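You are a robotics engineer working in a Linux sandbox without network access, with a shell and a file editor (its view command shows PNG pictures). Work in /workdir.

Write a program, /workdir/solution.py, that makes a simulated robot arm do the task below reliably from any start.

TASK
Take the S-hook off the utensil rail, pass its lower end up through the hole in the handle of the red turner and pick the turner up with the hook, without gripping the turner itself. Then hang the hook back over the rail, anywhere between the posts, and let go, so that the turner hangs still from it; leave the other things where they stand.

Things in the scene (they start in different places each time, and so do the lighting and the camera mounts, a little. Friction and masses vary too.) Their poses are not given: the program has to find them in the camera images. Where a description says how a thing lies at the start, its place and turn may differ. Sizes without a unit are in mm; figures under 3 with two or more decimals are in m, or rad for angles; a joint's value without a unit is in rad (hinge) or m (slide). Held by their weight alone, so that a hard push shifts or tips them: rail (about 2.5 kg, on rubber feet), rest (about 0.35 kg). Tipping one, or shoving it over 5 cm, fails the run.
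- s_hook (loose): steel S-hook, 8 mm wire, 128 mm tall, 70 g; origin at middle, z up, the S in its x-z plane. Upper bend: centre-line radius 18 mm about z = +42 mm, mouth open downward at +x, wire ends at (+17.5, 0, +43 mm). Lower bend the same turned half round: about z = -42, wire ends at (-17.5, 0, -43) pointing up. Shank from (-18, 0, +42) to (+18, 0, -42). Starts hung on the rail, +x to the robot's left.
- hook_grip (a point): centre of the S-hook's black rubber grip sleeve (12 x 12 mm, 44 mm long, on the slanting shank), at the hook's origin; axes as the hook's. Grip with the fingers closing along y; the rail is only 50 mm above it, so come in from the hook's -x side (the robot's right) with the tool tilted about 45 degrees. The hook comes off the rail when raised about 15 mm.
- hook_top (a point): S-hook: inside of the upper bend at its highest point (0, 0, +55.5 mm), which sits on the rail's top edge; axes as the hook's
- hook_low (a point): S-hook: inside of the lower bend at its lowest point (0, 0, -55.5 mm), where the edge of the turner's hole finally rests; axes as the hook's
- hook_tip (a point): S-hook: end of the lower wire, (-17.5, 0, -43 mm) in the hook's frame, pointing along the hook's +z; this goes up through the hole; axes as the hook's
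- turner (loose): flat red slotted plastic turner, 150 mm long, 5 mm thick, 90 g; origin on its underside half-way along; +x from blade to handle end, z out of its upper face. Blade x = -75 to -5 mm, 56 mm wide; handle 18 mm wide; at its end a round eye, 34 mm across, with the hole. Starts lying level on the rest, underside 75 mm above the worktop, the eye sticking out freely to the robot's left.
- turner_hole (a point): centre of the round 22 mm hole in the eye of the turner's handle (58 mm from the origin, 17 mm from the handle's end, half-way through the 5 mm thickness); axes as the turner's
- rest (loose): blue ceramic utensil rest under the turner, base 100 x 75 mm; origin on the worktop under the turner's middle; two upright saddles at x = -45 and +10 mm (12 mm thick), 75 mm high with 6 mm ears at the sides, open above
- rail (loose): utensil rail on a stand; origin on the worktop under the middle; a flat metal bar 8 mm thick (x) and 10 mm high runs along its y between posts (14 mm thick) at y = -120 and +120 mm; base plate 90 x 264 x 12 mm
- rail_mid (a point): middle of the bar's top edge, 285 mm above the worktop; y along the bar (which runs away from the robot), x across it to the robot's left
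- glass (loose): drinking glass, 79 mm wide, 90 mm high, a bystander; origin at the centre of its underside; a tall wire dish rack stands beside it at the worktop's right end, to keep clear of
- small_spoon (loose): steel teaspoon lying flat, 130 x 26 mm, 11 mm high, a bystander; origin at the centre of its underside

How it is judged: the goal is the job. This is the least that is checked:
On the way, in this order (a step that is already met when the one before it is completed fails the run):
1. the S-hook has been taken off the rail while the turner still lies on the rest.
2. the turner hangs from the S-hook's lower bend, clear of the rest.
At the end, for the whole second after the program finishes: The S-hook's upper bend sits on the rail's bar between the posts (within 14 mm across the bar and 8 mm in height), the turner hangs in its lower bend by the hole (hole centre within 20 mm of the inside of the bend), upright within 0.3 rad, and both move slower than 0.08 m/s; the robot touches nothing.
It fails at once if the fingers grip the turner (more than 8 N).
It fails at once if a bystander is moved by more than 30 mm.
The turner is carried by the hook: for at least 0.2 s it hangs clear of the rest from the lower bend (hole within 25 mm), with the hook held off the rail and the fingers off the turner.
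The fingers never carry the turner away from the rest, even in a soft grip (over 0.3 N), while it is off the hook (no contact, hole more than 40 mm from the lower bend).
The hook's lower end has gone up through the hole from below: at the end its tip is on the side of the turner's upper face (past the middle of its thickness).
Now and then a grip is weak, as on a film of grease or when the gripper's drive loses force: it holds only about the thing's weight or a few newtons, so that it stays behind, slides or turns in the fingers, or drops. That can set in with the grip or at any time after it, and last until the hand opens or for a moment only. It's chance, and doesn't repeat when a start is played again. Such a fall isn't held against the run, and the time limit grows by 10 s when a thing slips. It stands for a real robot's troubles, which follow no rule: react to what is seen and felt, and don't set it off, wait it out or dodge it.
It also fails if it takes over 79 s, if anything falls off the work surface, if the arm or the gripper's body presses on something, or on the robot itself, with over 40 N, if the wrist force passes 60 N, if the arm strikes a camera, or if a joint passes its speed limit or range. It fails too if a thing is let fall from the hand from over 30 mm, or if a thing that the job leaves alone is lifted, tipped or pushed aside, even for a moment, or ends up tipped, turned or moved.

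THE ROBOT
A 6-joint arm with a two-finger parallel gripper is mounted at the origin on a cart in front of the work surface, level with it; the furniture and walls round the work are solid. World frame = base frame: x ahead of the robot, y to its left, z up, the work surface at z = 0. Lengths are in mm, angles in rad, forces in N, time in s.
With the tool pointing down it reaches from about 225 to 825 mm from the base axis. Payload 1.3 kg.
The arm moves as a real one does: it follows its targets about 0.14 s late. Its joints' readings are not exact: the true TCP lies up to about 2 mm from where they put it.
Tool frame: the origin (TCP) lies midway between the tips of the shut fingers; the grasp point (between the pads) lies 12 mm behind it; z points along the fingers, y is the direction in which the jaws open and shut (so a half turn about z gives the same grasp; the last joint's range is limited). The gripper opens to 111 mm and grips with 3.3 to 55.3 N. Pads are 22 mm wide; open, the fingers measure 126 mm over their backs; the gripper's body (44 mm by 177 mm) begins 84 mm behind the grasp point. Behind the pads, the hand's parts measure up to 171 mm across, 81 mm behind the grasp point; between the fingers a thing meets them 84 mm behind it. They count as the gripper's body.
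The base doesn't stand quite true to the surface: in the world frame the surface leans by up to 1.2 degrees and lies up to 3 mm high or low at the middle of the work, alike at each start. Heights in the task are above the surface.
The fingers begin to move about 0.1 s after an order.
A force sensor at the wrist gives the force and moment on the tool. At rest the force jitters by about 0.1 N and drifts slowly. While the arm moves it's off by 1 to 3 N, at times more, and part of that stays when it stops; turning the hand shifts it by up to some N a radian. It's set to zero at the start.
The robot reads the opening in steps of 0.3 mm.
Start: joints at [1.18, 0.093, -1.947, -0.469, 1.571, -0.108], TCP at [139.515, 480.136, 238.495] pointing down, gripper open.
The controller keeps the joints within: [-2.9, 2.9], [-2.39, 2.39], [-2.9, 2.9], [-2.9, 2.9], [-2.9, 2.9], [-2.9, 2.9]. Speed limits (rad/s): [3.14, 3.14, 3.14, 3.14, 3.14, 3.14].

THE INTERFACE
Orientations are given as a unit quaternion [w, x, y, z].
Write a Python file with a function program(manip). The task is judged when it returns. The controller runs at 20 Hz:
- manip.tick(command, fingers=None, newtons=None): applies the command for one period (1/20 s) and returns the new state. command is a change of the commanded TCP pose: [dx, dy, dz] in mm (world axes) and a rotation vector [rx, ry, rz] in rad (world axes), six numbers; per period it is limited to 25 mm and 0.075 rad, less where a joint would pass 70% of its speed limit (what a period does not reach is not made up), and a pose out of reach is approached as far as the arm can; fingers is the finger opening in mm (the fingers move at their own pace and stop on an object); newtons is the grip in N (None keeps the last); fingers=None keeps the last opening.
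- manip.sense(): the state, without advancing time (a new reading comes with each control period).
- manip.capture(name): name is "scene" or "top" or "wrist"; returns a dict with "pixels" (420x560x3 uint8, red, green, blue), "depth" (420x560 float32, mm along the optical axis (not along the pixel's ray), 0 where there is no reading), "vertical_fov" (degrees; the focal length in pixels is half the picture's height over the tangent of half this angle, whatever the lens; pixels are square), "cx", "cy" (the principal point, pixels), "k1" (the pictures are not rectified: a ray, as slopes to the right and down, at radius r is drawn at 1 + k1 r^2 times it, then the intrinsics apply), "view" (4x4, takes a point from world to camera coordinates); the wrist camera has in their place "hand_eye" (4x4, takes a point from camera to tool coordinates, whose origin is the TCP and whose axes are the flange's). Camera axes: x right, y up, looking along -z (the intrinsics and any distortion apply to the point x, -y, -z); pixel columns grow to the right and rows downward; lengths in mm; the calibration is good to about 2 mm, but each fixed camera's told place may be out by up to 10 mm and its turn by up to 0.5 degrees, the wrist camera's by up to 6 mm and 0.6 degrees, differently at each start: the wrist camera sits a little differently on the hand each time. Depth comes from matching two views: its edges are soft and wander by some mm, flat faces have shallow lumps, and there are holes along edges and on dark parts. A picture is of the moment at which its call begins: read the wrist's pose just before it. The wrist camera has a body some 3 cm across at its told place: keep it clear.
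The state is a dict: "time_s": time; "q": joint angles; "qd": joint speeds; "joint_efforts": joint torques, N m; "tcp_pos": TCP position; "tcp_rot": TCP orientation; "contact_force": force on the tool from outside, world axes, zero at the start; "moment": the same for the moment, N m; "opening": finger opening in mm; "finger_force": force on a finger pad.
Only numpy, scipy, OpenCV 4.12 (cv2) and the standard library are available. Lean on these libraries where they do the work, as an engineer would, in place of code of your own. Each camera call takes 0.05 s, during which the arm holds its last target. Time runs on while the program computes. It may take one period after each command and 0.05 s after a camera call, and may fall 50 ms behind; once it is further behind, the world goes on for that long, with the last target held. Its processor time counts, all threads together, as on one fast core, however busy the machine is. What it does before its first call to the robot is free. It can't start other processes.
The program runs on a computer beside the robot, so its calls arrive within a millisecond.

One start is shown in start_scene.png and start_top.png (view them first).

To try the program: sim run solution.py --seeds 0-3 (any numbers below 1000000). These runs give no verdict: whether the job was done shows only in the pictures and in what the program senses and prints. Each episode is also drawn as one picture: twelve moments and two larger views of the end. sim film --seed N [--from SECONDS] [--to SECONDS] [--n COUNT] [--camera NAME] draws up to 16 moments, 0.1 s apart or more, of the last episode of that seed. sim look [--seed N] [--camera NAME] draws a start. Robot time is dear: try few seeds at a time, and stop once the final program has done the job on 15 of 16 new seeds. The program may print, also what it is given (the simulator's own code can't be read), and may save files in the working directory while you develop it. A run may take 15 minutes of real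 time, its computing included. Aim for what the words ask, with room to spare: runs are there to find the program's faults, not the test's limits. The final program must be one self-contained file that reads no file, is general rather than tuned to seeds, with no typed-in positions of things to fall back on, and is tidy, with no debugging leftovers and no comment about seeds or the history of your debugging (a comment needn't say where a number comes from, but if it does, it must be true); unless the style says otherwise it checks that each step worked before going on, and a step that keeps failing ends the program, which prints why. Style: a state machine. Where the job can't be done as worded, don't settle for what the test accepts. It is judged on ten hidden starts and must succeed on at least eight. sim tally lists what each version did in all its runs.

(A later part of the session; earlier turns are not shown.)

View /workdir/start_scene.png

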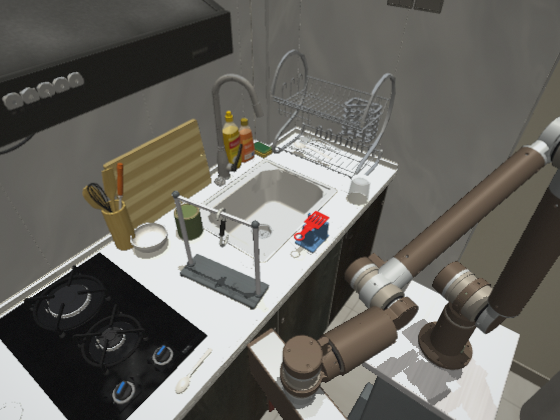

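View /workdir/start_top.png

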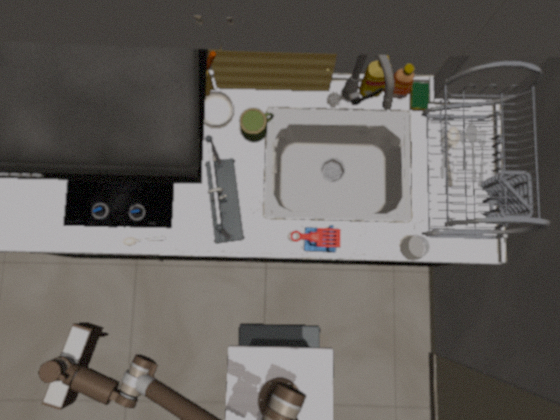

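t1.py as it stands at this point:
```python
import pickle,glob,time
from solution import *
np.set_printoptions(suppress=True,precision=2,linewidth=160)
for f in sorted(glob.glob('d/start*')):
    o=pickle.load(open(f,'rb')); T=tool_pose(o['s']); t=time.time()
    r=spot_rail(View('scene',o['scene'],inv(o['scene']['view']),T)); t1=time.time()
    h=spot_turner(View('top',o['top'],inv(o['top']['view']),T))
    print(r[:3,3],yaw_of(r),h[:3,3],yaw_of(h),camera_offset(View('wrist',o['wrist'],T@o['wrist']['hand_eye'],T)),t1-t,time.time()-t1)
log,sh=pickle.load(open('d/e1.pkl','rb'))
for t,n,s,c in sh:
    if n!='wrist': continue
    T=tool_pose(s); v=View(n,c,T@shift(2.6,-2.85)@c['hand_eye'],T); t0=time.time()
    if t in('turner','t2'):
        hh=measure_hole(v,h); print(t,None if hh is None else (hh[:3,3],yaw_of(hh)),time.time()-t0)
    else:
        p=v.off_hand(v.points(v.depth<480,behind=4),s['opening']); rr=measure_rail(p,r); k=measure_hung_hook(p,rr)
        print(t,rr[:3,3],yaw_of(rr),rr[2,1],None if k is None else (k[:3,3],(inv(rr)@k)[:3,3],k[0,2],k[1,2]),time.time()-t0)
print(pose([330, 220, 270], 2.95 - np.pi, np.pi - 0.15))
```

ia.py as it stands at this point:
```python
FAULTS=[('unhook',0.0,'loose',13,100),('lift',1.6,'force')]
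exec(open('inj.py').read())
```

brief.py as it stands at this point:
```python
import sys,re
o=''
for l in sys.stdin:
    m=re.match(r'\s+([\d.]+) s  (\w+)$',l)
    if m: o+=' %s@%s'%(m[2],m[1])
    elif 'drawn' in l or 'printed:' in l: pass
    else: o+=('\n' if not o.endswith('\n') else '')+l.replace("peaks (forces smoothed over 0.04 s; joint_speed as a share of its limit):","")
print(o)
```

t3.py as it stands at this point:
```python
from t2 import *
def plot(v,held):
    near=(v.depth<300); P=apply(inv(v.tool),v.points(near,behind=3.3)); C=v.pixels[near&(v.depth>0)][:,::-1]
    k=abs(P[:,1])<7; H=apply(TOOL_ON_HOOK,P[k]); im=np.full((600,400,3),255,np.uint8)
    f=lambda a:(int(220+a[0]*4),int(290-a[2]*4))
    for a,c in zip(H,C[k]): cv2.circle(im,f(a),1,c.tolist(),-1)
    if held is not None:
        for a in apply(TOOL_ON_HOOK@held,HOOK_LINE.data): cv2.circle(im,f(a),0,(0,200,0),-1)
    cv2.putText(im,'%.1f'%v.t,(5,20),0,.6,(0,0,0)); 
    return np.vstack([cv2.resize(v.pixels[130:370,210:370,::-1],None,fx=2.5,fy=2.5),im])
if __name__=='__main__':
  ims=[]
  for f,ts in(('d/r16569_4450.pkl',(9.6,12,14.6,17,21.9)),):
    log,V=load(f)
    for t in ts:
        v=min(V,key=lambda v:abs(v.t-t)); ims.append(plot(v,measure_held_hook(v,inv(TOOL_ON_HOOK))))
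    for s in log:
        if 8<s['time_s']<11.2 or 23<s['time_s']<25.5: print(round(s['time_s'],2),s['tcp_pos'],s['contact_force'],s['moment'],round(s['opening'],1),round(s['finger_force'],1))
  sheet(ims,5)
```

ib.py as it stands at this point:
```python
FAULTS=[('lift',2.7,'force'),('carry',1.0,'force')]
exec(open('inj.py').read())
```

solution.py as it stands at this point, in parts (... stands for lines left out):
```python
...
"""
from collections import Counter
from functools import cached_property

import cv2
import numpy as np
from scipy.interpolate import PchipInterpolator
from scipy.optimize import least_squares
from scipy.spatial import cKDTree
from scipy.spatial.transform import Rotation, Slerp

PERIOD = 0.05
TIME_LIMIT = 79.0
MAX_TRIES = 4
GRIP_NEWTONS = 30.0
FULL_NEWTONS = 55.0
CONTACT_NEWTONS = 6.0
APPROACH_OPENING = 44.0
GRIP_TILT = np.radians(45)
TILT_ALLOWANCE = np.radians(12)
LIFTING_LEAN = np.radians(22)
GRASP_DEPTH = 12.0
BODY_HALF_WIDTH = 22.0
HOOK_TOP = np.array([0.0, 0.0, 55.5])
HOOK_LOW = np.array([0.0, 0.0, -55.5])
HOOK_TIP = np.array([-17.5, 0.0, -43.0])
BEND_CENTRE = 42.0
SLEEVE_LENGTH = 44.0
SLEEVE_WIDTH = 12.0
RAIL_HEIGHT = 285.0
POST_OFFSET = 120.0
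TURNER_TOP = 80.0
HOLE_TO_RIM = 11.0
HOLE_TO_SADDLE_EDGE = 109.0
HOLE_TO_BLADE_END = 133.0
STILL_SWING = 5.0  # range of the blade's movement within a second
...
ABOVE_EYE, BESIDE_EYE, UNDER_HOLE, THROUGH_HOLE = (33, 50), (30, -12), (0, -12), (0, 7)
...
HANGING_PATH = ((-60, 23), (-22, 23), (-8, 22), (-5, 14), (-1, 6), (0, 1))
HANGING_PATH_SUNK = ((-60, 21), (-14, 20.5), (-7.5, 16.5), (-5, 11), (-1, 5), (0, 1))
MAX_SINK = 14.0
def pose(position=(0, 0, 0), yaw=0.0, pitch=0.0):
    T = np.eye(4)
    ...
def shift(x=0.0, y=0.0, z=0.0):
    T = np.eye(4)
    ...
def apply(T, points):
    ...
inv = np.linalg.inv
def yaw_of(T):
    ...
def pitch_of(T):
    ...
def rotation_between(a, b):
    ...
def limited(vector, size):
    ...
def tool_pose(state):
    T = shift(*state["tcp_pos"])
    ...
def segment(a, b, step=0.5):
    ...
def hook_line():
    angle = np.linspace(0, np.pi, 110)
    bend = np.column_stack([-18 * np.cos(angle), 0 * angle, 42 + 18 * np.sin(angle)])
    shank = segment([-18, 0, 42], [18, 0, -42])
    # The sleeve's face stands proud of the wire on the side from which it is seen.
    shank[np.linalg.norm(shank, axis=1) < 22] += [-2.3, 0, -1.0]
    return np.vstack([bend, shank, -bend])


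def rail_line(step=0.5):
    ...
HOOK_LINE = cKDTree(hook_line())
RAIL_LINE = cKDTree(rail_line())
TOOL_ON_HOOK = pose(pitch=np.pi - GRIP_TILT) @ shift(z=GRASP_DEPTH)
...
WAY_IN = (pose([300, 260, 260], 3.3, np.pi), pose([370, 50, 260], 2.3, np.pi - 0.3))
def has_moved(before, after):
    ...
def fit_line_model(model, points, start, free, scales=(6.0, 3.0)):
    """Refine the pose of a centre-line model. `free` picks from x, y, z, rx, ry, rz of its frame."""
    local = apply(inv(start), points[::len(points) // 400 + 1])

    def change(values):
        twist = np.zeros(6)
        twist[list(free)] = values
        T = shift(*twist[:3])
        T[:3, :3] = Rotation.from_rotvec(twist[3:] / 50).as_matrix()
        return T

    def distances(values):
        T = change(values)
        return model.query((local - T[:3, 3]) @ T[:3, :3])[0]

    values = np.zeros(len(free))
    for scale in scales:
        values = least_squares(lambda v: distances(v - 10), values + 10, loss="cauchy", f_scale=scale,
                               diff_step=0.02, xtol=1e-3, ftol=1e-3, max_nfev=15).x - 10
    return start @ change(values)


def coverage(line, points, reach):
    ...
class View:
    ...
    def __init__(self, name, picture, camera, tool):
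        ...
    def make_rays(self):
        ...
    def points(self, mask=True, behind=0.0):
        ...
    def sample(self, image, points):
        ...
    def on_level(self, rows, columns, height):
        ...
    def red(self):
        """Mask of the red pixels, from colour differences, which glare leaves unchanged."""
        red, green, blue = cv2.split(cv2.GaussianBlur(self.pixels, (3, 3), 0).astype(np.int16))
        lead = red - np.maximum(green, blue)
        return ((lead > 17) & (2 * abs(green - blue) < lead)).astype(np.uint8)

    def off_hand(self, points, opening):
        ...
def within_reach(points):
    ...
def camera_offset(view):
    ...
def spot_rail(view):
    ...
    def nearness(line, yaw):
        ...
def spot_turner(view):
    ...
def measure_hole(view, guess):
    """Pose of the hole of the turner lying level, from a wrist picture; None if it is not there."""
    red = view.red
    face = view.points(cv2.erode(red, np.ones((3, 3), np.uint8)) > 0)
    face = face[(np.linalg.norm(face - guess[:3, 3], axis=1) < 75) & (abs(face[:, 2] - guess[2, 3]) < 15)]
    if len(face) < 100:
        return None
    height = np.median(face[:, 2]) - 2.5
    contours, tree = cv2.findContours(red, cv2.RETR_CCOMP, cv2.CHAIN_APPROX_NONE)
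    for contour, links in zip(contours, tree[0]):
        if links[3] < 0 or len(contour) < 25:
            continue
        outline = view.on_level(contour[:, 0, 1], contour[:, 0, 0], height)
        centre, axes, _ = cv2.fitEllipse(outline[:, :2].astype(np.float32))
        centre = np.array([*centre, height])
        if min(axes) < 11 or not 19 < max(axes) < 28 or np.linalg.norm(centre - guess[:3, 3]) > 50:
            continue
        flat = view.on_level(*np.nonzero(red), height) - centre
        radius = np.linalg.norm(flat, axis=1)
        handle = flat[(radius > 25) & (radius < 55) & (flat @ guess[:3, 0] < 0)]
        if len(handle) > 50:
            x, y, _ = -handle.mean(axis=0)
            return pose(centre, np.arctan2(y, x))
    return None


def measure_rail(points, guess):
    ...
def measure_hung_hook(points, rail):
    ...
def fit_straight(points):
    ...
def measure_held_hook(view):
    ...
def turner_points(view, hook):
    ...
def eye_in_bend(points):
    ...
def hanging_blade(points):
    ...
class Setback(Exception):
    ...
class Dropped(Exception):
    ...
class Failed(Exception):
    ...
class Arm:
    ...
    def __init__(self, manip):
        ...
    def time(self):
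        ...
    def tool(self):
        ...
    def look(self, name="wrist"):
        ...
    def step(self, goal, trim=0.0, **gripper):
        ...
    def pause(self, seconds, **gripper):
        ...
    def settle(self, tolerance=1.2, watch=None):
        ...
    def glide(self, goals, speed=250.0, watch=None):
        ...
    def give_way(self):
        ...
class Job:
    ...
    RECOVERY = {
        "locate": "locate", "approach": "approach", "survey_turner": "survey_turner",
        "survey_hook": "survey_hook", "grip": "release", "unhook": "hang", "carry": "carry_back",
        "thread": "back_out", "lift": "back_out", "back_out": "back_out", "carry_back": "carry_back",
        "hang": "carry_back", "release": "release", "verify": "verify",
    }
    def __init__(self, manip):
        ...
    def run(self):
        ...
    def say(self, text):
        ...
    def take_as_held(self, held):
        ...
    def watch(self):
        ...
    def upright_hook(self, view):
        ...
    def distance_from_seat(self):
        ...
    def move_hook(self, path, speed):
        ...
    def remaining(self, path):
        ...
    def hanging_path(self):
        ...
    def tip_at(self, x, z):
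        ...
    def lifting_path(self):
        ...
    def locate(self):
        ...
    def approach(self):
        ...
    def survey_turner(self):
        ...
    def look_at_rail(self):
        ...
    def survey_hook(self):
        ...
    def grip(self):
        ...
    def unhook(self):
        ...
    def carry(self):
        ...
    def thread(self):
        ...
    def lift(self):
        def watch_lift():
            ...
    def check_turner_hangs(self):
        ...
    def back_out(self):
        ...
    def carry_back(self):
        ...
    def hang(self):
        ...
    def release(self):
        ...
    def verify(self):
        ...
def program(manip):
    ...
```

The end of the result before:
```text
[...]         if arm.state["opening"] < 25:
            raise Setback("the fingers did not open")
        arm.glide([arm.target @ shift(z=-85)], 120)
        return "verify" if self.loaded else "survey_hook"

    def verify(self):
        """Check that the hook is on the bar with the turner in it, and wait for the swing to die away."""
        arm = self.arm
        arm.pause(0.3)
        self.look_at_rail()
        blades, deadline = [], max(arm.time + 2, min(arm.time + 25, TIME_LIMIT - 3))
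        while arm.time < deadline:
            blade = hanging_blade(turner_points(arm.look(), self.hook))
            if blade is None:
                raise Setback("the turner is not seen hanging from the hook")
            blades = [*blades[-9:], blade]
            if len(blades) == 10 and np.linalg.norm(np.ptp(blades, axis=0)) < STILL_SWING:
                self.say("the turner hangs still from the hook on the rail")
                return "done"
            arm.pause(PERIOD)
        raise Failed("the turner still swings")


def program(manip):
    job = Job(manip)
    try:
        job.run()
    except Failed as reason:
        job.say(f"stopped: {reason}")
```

```bash
cd /workdir; python3 - <<'E'
s=open('solution.py').read()
def rep(a,b):
    global s
    assert s.count(a)==1,a
    s=s.replace(a,b)
rep('''        values = least_squares(lambda v: distances(v - 10), values + 10, loss="cauchy", f_scale=scale,
                               diff_step=0.02, xtol=1e-3, ftol=1e-3, max_nfev=15).x - 10
''','''        values = least_squares(distances, values, lambda v: approx_fprime(v, distances, 0.2), loss="cauchy",
                               f_scale=scale, x_scale=10.0, ftol=1e-3, max_nfev=15).x
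''')
rep("import least_squares","import approx_fprime, least_squares")
rep("    red = view.red\n    face = view.points(cv2.erode(red,","    face = view.points(cv2.erode(view.red,")
rep("cv2.findContours(red,","cv2.findContours(view.red,")
rep("np.nonzero(red), height","np.nonzero(view.red), height")
rep("42 + 18 * np.sin(angle)])\n    shank = segment([-18, 0, 42], [18, 0, -42])","BEND_CENTRE + 18 * np.sin(angle)])\n    shank = segment(bend[0], -bend[0])")
rep("colour differences, which glare leaves unchanged","colour differences, which stand up to glare")
open('solution.py','w').write(s)
s=open('inj.py').read()
s+='''
def program(m): S['program'](Rec(m))
'''
open('inj.py','w').write(s)
E
python3 t1.py | sed -n 6,9p
mk(){ printf "FAULTS=$2\nexec(open('inj.py').read())\n" > i$1.py; }
mk a "[('lift',1.2,'loose',12.3,1)]"
mk b "[('carry',1.0,'loose',12.3,1),('hang',1.2,'loose',12.3,1)]"
sim run ia.py --seeds 15 | python3 brief.py; sim run ib.py --seeds 16 | python3 brief.py
```

```text
far [652.7  224.95 289.11] 1.3146451270304642 -0.012715798033060445 (array([621.23, 233.19, 233.19]), array([ -0.02,  33.24, -55.5 ]), np.float64(0.0), np.float64(0.0)) 0.0690317153930664
near [650.89 224.33 288.94] 1.3145920596685123 -0.013195591850534222 (array([620.3 , 232.34, 233.02]), array([ -0.02,  32.36, -55.5 ]), np.float64(0.0), np.float64(0.0)) 0.07175350189208984
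closed [649.26 224.79 288.32] 1.3181824756937783 -0.0332740882261767 (array([618.59, 232.71, 231.76]), array([ -0.04,  33.54, -55.47]), np.float64(0.0), np.float64(0.0)) 0.07368612289428711
side [648.7  224.15 288.39] 1.3287773084778196 -0.013930313164265759 (array([618.41, 231.63, 232.45]), array([ -0.01,  31.97, -55.49]), np.float64(0.0), np.float64(0.0)) 0.06692957878112793

seed 15: ran (55.69 s, 0.24 s of it while the program computed)
   {'wrist_N': 2.71, 'joint_speed': 0.34}
 locate@0.0 approach@0.2 survey_turner@4.3 survey_hook@5.1 grip@6.8
       held 9.22 [-0.52  0.    0.98] 0.2
 unhook@9.2 carry@11.1 thread@14.0 lift@16.2
    INJECT ('lift', 1.2, 'loose', 12.3, 1) 17.52
     17.7 s  the fingers have lost force
     17.8 s  setback: weak grip, going back to the rail to grip again
 back_out@17.8 carry_back@21.6 hang@24.2 release@26.5 survey_hook@28.0 grip@28.7
       held 31.09 [-0.1  0.   0.6] -0.4
 unhook@31.1 carry@32.9 thread@35.7 lift@37.9 carry_back@42.4 hang@46.1 release@48.4 verify@49.9
     54.4 s  the turner hangs still from the hook on the rail
1 run


seed 16: ran (58.66 s, 0.36 s of it while the program computed)
   {'wrist_N': 5.47, 'joint_speed': 0.32}
 locate@0.0 approach@0.2 survey_turner@4.0 survey_hook@4.8 grip@7.0
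       held 9.47 [0.22 0.   1.19] 0.5
 unhook@9.5 carry@11.3
    INJECT ('carry', 1.0, 'loose', 12.3, 1) 12.38
     12.6 s  the fingers have lost force
     12.6 s  setback: weak grip, going back to the rail to grip again
 carry_back@12.6 hang@14.6
    INJECT ('hang', 1.2, 'loose', 12.3, 1) 15.97
       held 16.27 [  0.56   0.   -17.44] 1.1
 release@17.6 survey_hook@19.1 grip@20.1
       held 22.49 [1.1  0.   1.19] -0.5
 unhook@22.5
     23.6 s  the fingers have lost force
     23.7 s  setback: weak grip, going back to the rail to grip again
 hang@23.7
       held 23.74 [ 0.02  0.   -3.24] 1.3
 release@25.4 survey_hook@26.9 grip@27.5
       held 29.95 [0.98 0.   1.38] 0.2
 unhook@29.9
     30.0 s  the fingers have lost force
     30.1 s  setback: weak grip, going back to the rail to grip again
 hang@30.1 release@30.6 survey_hook@32.1 grip@32.8
       held 35.15 [1.66 0.   0.86] -0.6
 unhook@35.1 carry@37.0 thread@40.6 lift@42.8 carry_back@47.2 hang@51.7 release@54.0 verify@55.5
     57.4 s  the turner hangs still from the hook on the rail
1 run
```

```bash
cd /workdir; sim run solution.py --seeds 100-107 | tee f1.txt | python3 brief.py
```

```text

seed 100: stopped at 79.00 s: out of time (79.0 s, 0.25 s of it while the program computed)
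   {'wrist_N': 3.67, 'joint_speed': 0.28}
 locate@0.0 approach@0.2 survey_turner@4.5 survey_hook@5.3 grip@6.9 unhook@9.3 carry@11.2 thread@14.1 lift@16.3
     18.8 s  the hook slips
     18.9 s  setback: weak grip, going back to the rail to grip again
 back_out@18.9 carry_back@24.5 hang@26.9 release@29.2 survey_hook@30.7 grip@31.4 unhook@33.8 carry@35.7 thread@38.4 lift@40.6
     43.2 s  the hook slips
     43.3 s  setback: weak grip, going back to the rail to grip again
 back_out@43.3 carry_back@49.0 hang@51.4 release@53.7 survey_hook@55.2 grip@55.9 unhook@58.4 carry@60.2 thread@63.0 lift@65.2
     67.8 s  the hook slips
     67.8 s  setback: weak grip, going back to the rail to grip again
 back_out@67.8 carry_back@73.6 hang@76.0 release@78.3
seed 101: ran (29.78 s, 0.18 s of it while the program computed)
   {'wrist_N': 2.9, 'joint_speed': 0.33}
 locate@0.0 approach@0.2 survey_turner@4.2 survey_hook@5.1 grip@6.6 unhook@9.3 carry@11.1 thread@13.6 lift@15.8 carry_back@20.3 hang@22.8 release@25.1 verify@26.6
     28.5 s  the turner hangs still from the hook on the rail
seed 102: ran (30.98 s, 0.18 s of it while the program computed)
   {'wrist_N': 1.9, 'joint_speed': 0.29}
 locate@0.0 approach@0.2 survey_turner@4.2 survey_hook@5.0 grip@6.7 unhook@9.2 carry@11.0 thread@14.0 lift@16.2 carry_back@20.7 hang@24.5 release@26.8 verify@28.3
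     29.7 s  the turner hangs still from the hook on the rail
seed 103: ran (31.47 s, 0.17 s of it while the program computed)
   {'wrist_N': 2.46, 'joint_speed': 0.37}
 locate@0.0 approach@0.2 survey_turner@4.3 survey_hook@5.3 grip@6.7 unhook@9.5 carry@11.3 thread@13.9 lift@16.1 carry_back@20.6 hang@23.9 release@26.2 verify@27.7
     30.2 s  the turner hangs still from the hook on the rail
seed 104: ran (37.93 s, 0.17 s of it while the program computed)
   {'wrist_N': 2.11, 'joint_speed': 0.37}
 locate@0.0 approach@0.2 survey_turner@4.2 survey_hook@5.1 grip@6.7 unhook@9.4 carry@11.3 thread@13.8 lift@16.0 carry_back@20.4 hang@23.8 release@26.1 verify@27.6
     36.6 s  the turner hangs still from the hook on the rail
seed 105: ran (30.97 s, 0.17 s of it while the program computed)
   {'wrist_N': 2.3, 'joint_speed': 0.27}
 locate@0.0 approach@0.2 survey_turner@4.3 survey_hook@5.1 grip@6.6 unhook@9.1 carry@10.9 thread@13.7 lift@15.9 carry_back@20.4 hang@24.0 release@26.3 verify@27.8
     29.7 s  the turner hangs still from the hook on the rail
seed 106: ran (30.48 s, 0.18 s of it while the program computed)
   {'wrist_N': 1.81, 'joint_speed': 0.28}
 locate@0.0 approach@0.2 survey_turner@4.2 survey_hook@5.0 grip@6.7 unhook@9.2 carry@11.0 thread@13.8 lift@16.0 carry_back@20.5 hang@24.0 release@26.3 verify@27.8
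     29.2 s  the turner hangs still from the hook on the rail
seed 107: ran (32.75 s, 0.15 s of it while the program computed)
   {'wrist_N': 2.13, 'joint_speed': 0.28}
 locate@0.0 approach@0.2 survey_turner@4.1 survey_hook@4.9 grip@6.5 unhook@9.1 carry@10.9 thread@13.4 lift@15.6 carry_back@20.1 hang@23.4 release@25.7 verify@27.2
     31.4 s  the turner hangs still from the hook on the rail
8 run
```

```bash
cd /workdir; cat > r100.py <<'E'
exec(open('rec.py').read())
def stop(s): raise S['Failed']('dev stop')
S['Job'].carry_back=stop
E
sim run r100.py --seeds 100 | python3 brief.py; python3 - <<'E'
from t3 import *
log,V=load(); W=[v for v in V if 17<v.t<21.5]; ims=[]
for v in W:
    h=measure_held_hook(v)
    d=TOOL_ON_HOOK@h if h is not None else np.eye(4)*np.nan
    print(round(v.t,1),d[:3,3],round(np.degrees(pitch_of(d)),1),v.s['contact_force'],round(v.s['finger_force'],1))
for t in (17,18.4,18.7,18.8,19.1):
    v=min(V,key=lambda v:abs(v.t-t)); ims.append(plot(v,measure_held_hook(v)))
sheet(ims,5)
E
```

View /workdir/d/a.png

```text

seed 100: ran (33.26 s, 1.16 s of it while the program computed)
   {'wrist_N': 5.56, 'joint_speed': 0.28}
 locate@0.0 approach@0.2 survey_turner@4.5 survey_hook@5.2 grip@6.9 unhook@9.3
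      9.4 s  the fingers have lost force
      9.4 s  setback: weak grip, going back to the rail to grip again
 hang@9.4 release@10.7 survey_hook@12.2 grip@12.9 unhook@15.3 carry@17.1 thread@20.2 lift@22.4
     25.2 s  the hook slips
     25.2 s  setback: weak grip, going back to the rail to grip again
 back_out@25.2 carry_back@31.0
     31.0 s  stopped: dev stop
    d/r20298_4277.pkl
1 run

17.1 [2.84 0.   0.61] -0.2 [-0.87  1.8   0.41] 30.0
17.1 [2.69 0.   0.74] -0.0 [-0.7   2.03  0.69] 30.0
17.2 [2.8  0.   0.62] -0.1 [-0.14  2.   -0.22] 30.0
17.3 [2.83 0.   0.59] -0.1 [0.1  1.9  0.28] 30.0
17.4 [2.88 0.   0.54] -0.4 [-0.19  1.41  0.24] 30.0
17.5 [2.88 0.   0.58] -0.5 [0.61 1.34 0.65] 30.0
17.6 [2.88 0.   0.72] 0.2 [0.81 2.32 0.59] 30.0
17.7 [2.84 0.   0.55] -0.1 [0.66 2.62 3.05] 30.0
17.8 [2.72 0.   0.57] -0.7 [0.75 2.86 1.75] 30.0
17.9 [2.72 0.   0.67] -0.1 [0.4  2.69 0.26] 30.0
18.0 [2.88 0.   0.63] -0.2 [0.33 4.91 2.2 ] 30.0
18.1 [2.68 0.   0.68] 0.4 [1.23 2.49 0.17] 30.0
18.2 [2.8  0.   0.64] 0.6 [-0.14  0.19 -0.55] 30.0
18.3 [2.91 0.   0.58] 0.3 [ 0.15 -0.02 -1.5 ] 30.0
18.4 [2.83 0.   0.64] 0.2 [-2.07 -0.59 -1.28] 30.0
18.5 [2.93 0.   0.56] -0.2 [-1.15  1.52 -0.63] 30.0
18.6 [2.89 0.   0.44] -0.7 [ 0.13  0.98 -0.01] 30.0
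18.7 [3.1  0.   0.31] -0.9 [-1.36  0.5   1.88] 30.0
18.8 [2.81 0.   0.61] -0.1 [-1.38  1.79  0.53] 30.0
18.9 [2.77 0.   0.91] 0.3 [-2.17  0.74 -0.71] 30.0
19.0 [2.76 0.   0.63] -0.3 [-2.14  1.19  0.5 ] 30.0
19.1 [2.75 0.   0.65] 0.6 [-1.92  1.36  0.23] 30.0
19.2 [2.76 0.   0.72] 0.8 [-0.94  3.26 -1.86] 30.0
19.3 [3.04 0.   0.36] -0.4 [-1.23  0.87 -0.34] 30.0
19.4 [2.86 0.   0.5 ] -0.6 [-0.58  1.96 -0.31] 30.0
19.5 [2.89 0.   0.41] -0.2 [-0.84  1.07 -0.  ] 30.0
19.6 [2.97 0.   0.58] 0.1 [-0.46  2.11 -0.75] 30.0
19.7 [2.75 0.   0.58] -0.1 [-0.43  2.14  0.26] 30.0
19.8 [2.84 0.   0.53] 0.0 [-0.54  1.8   0.4 ] 30.0
19.9 [2.86 0.   0.51] -0.0 [-0.34  1.61  0.45] 30.0
20.0 [2.7  0.   0.51] -0.1 [-0.51  1.89  0.37] 30.0
20.1 [2.62 0.   0.84] 0.3 [-0.86  2.04  0.25] 30.0
20.2 [3.08 0.   0.25] -0.3 [-0.79  1.81  0.09] 30.0
20.3 [2.97 0.   0.31] -0.8 [-0.63  1.8   0.09] 30.0
20.4 [2.93 0.   0.39] -0.6 [-0.77  1.82  0.05] 30.0
20.5 [2.79 0.   0.75] 0.5 [-0.78  1.78  0.09] 30.0
20.6 [2.7 0.  0.8] 0.3 [-0.46  2.17  0.6 ] 30.0
20.7 [2.94 0.   0.58] -0.2 [-0.51  1.89  0.18] 30.0
20.8 [2.91 0.   0.41] -0.0 [-0.34  2.16 -0.4 ] 30.0
20.9 [2.88 0.   0.51] -0.1 [-1.2   2.04 -0.2 ] 30.0
21.0 [3.07 0.   0.39] 0.1 [-1.32  2.01 -0.65] 30.0
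21.1 [2.9  0.   0.57] -0.6 [0.11 1.59 0.26] 30.0
21.2 [2.76 0.   0.72] 0.1 [-0.71  1.68 -0.28] 30.0
21.3 [2.75 0.   0.56] 0.3 [-0.28  1.36 -0.1 ] 30.0
21.4 [3.03 0.   0.42] 0.0 [-0.54  1.99 -0.05] 30.0
21.5 [2.83 0.   0.64] 0.1 [-0.56  2.21 -0.22] 30.0
```

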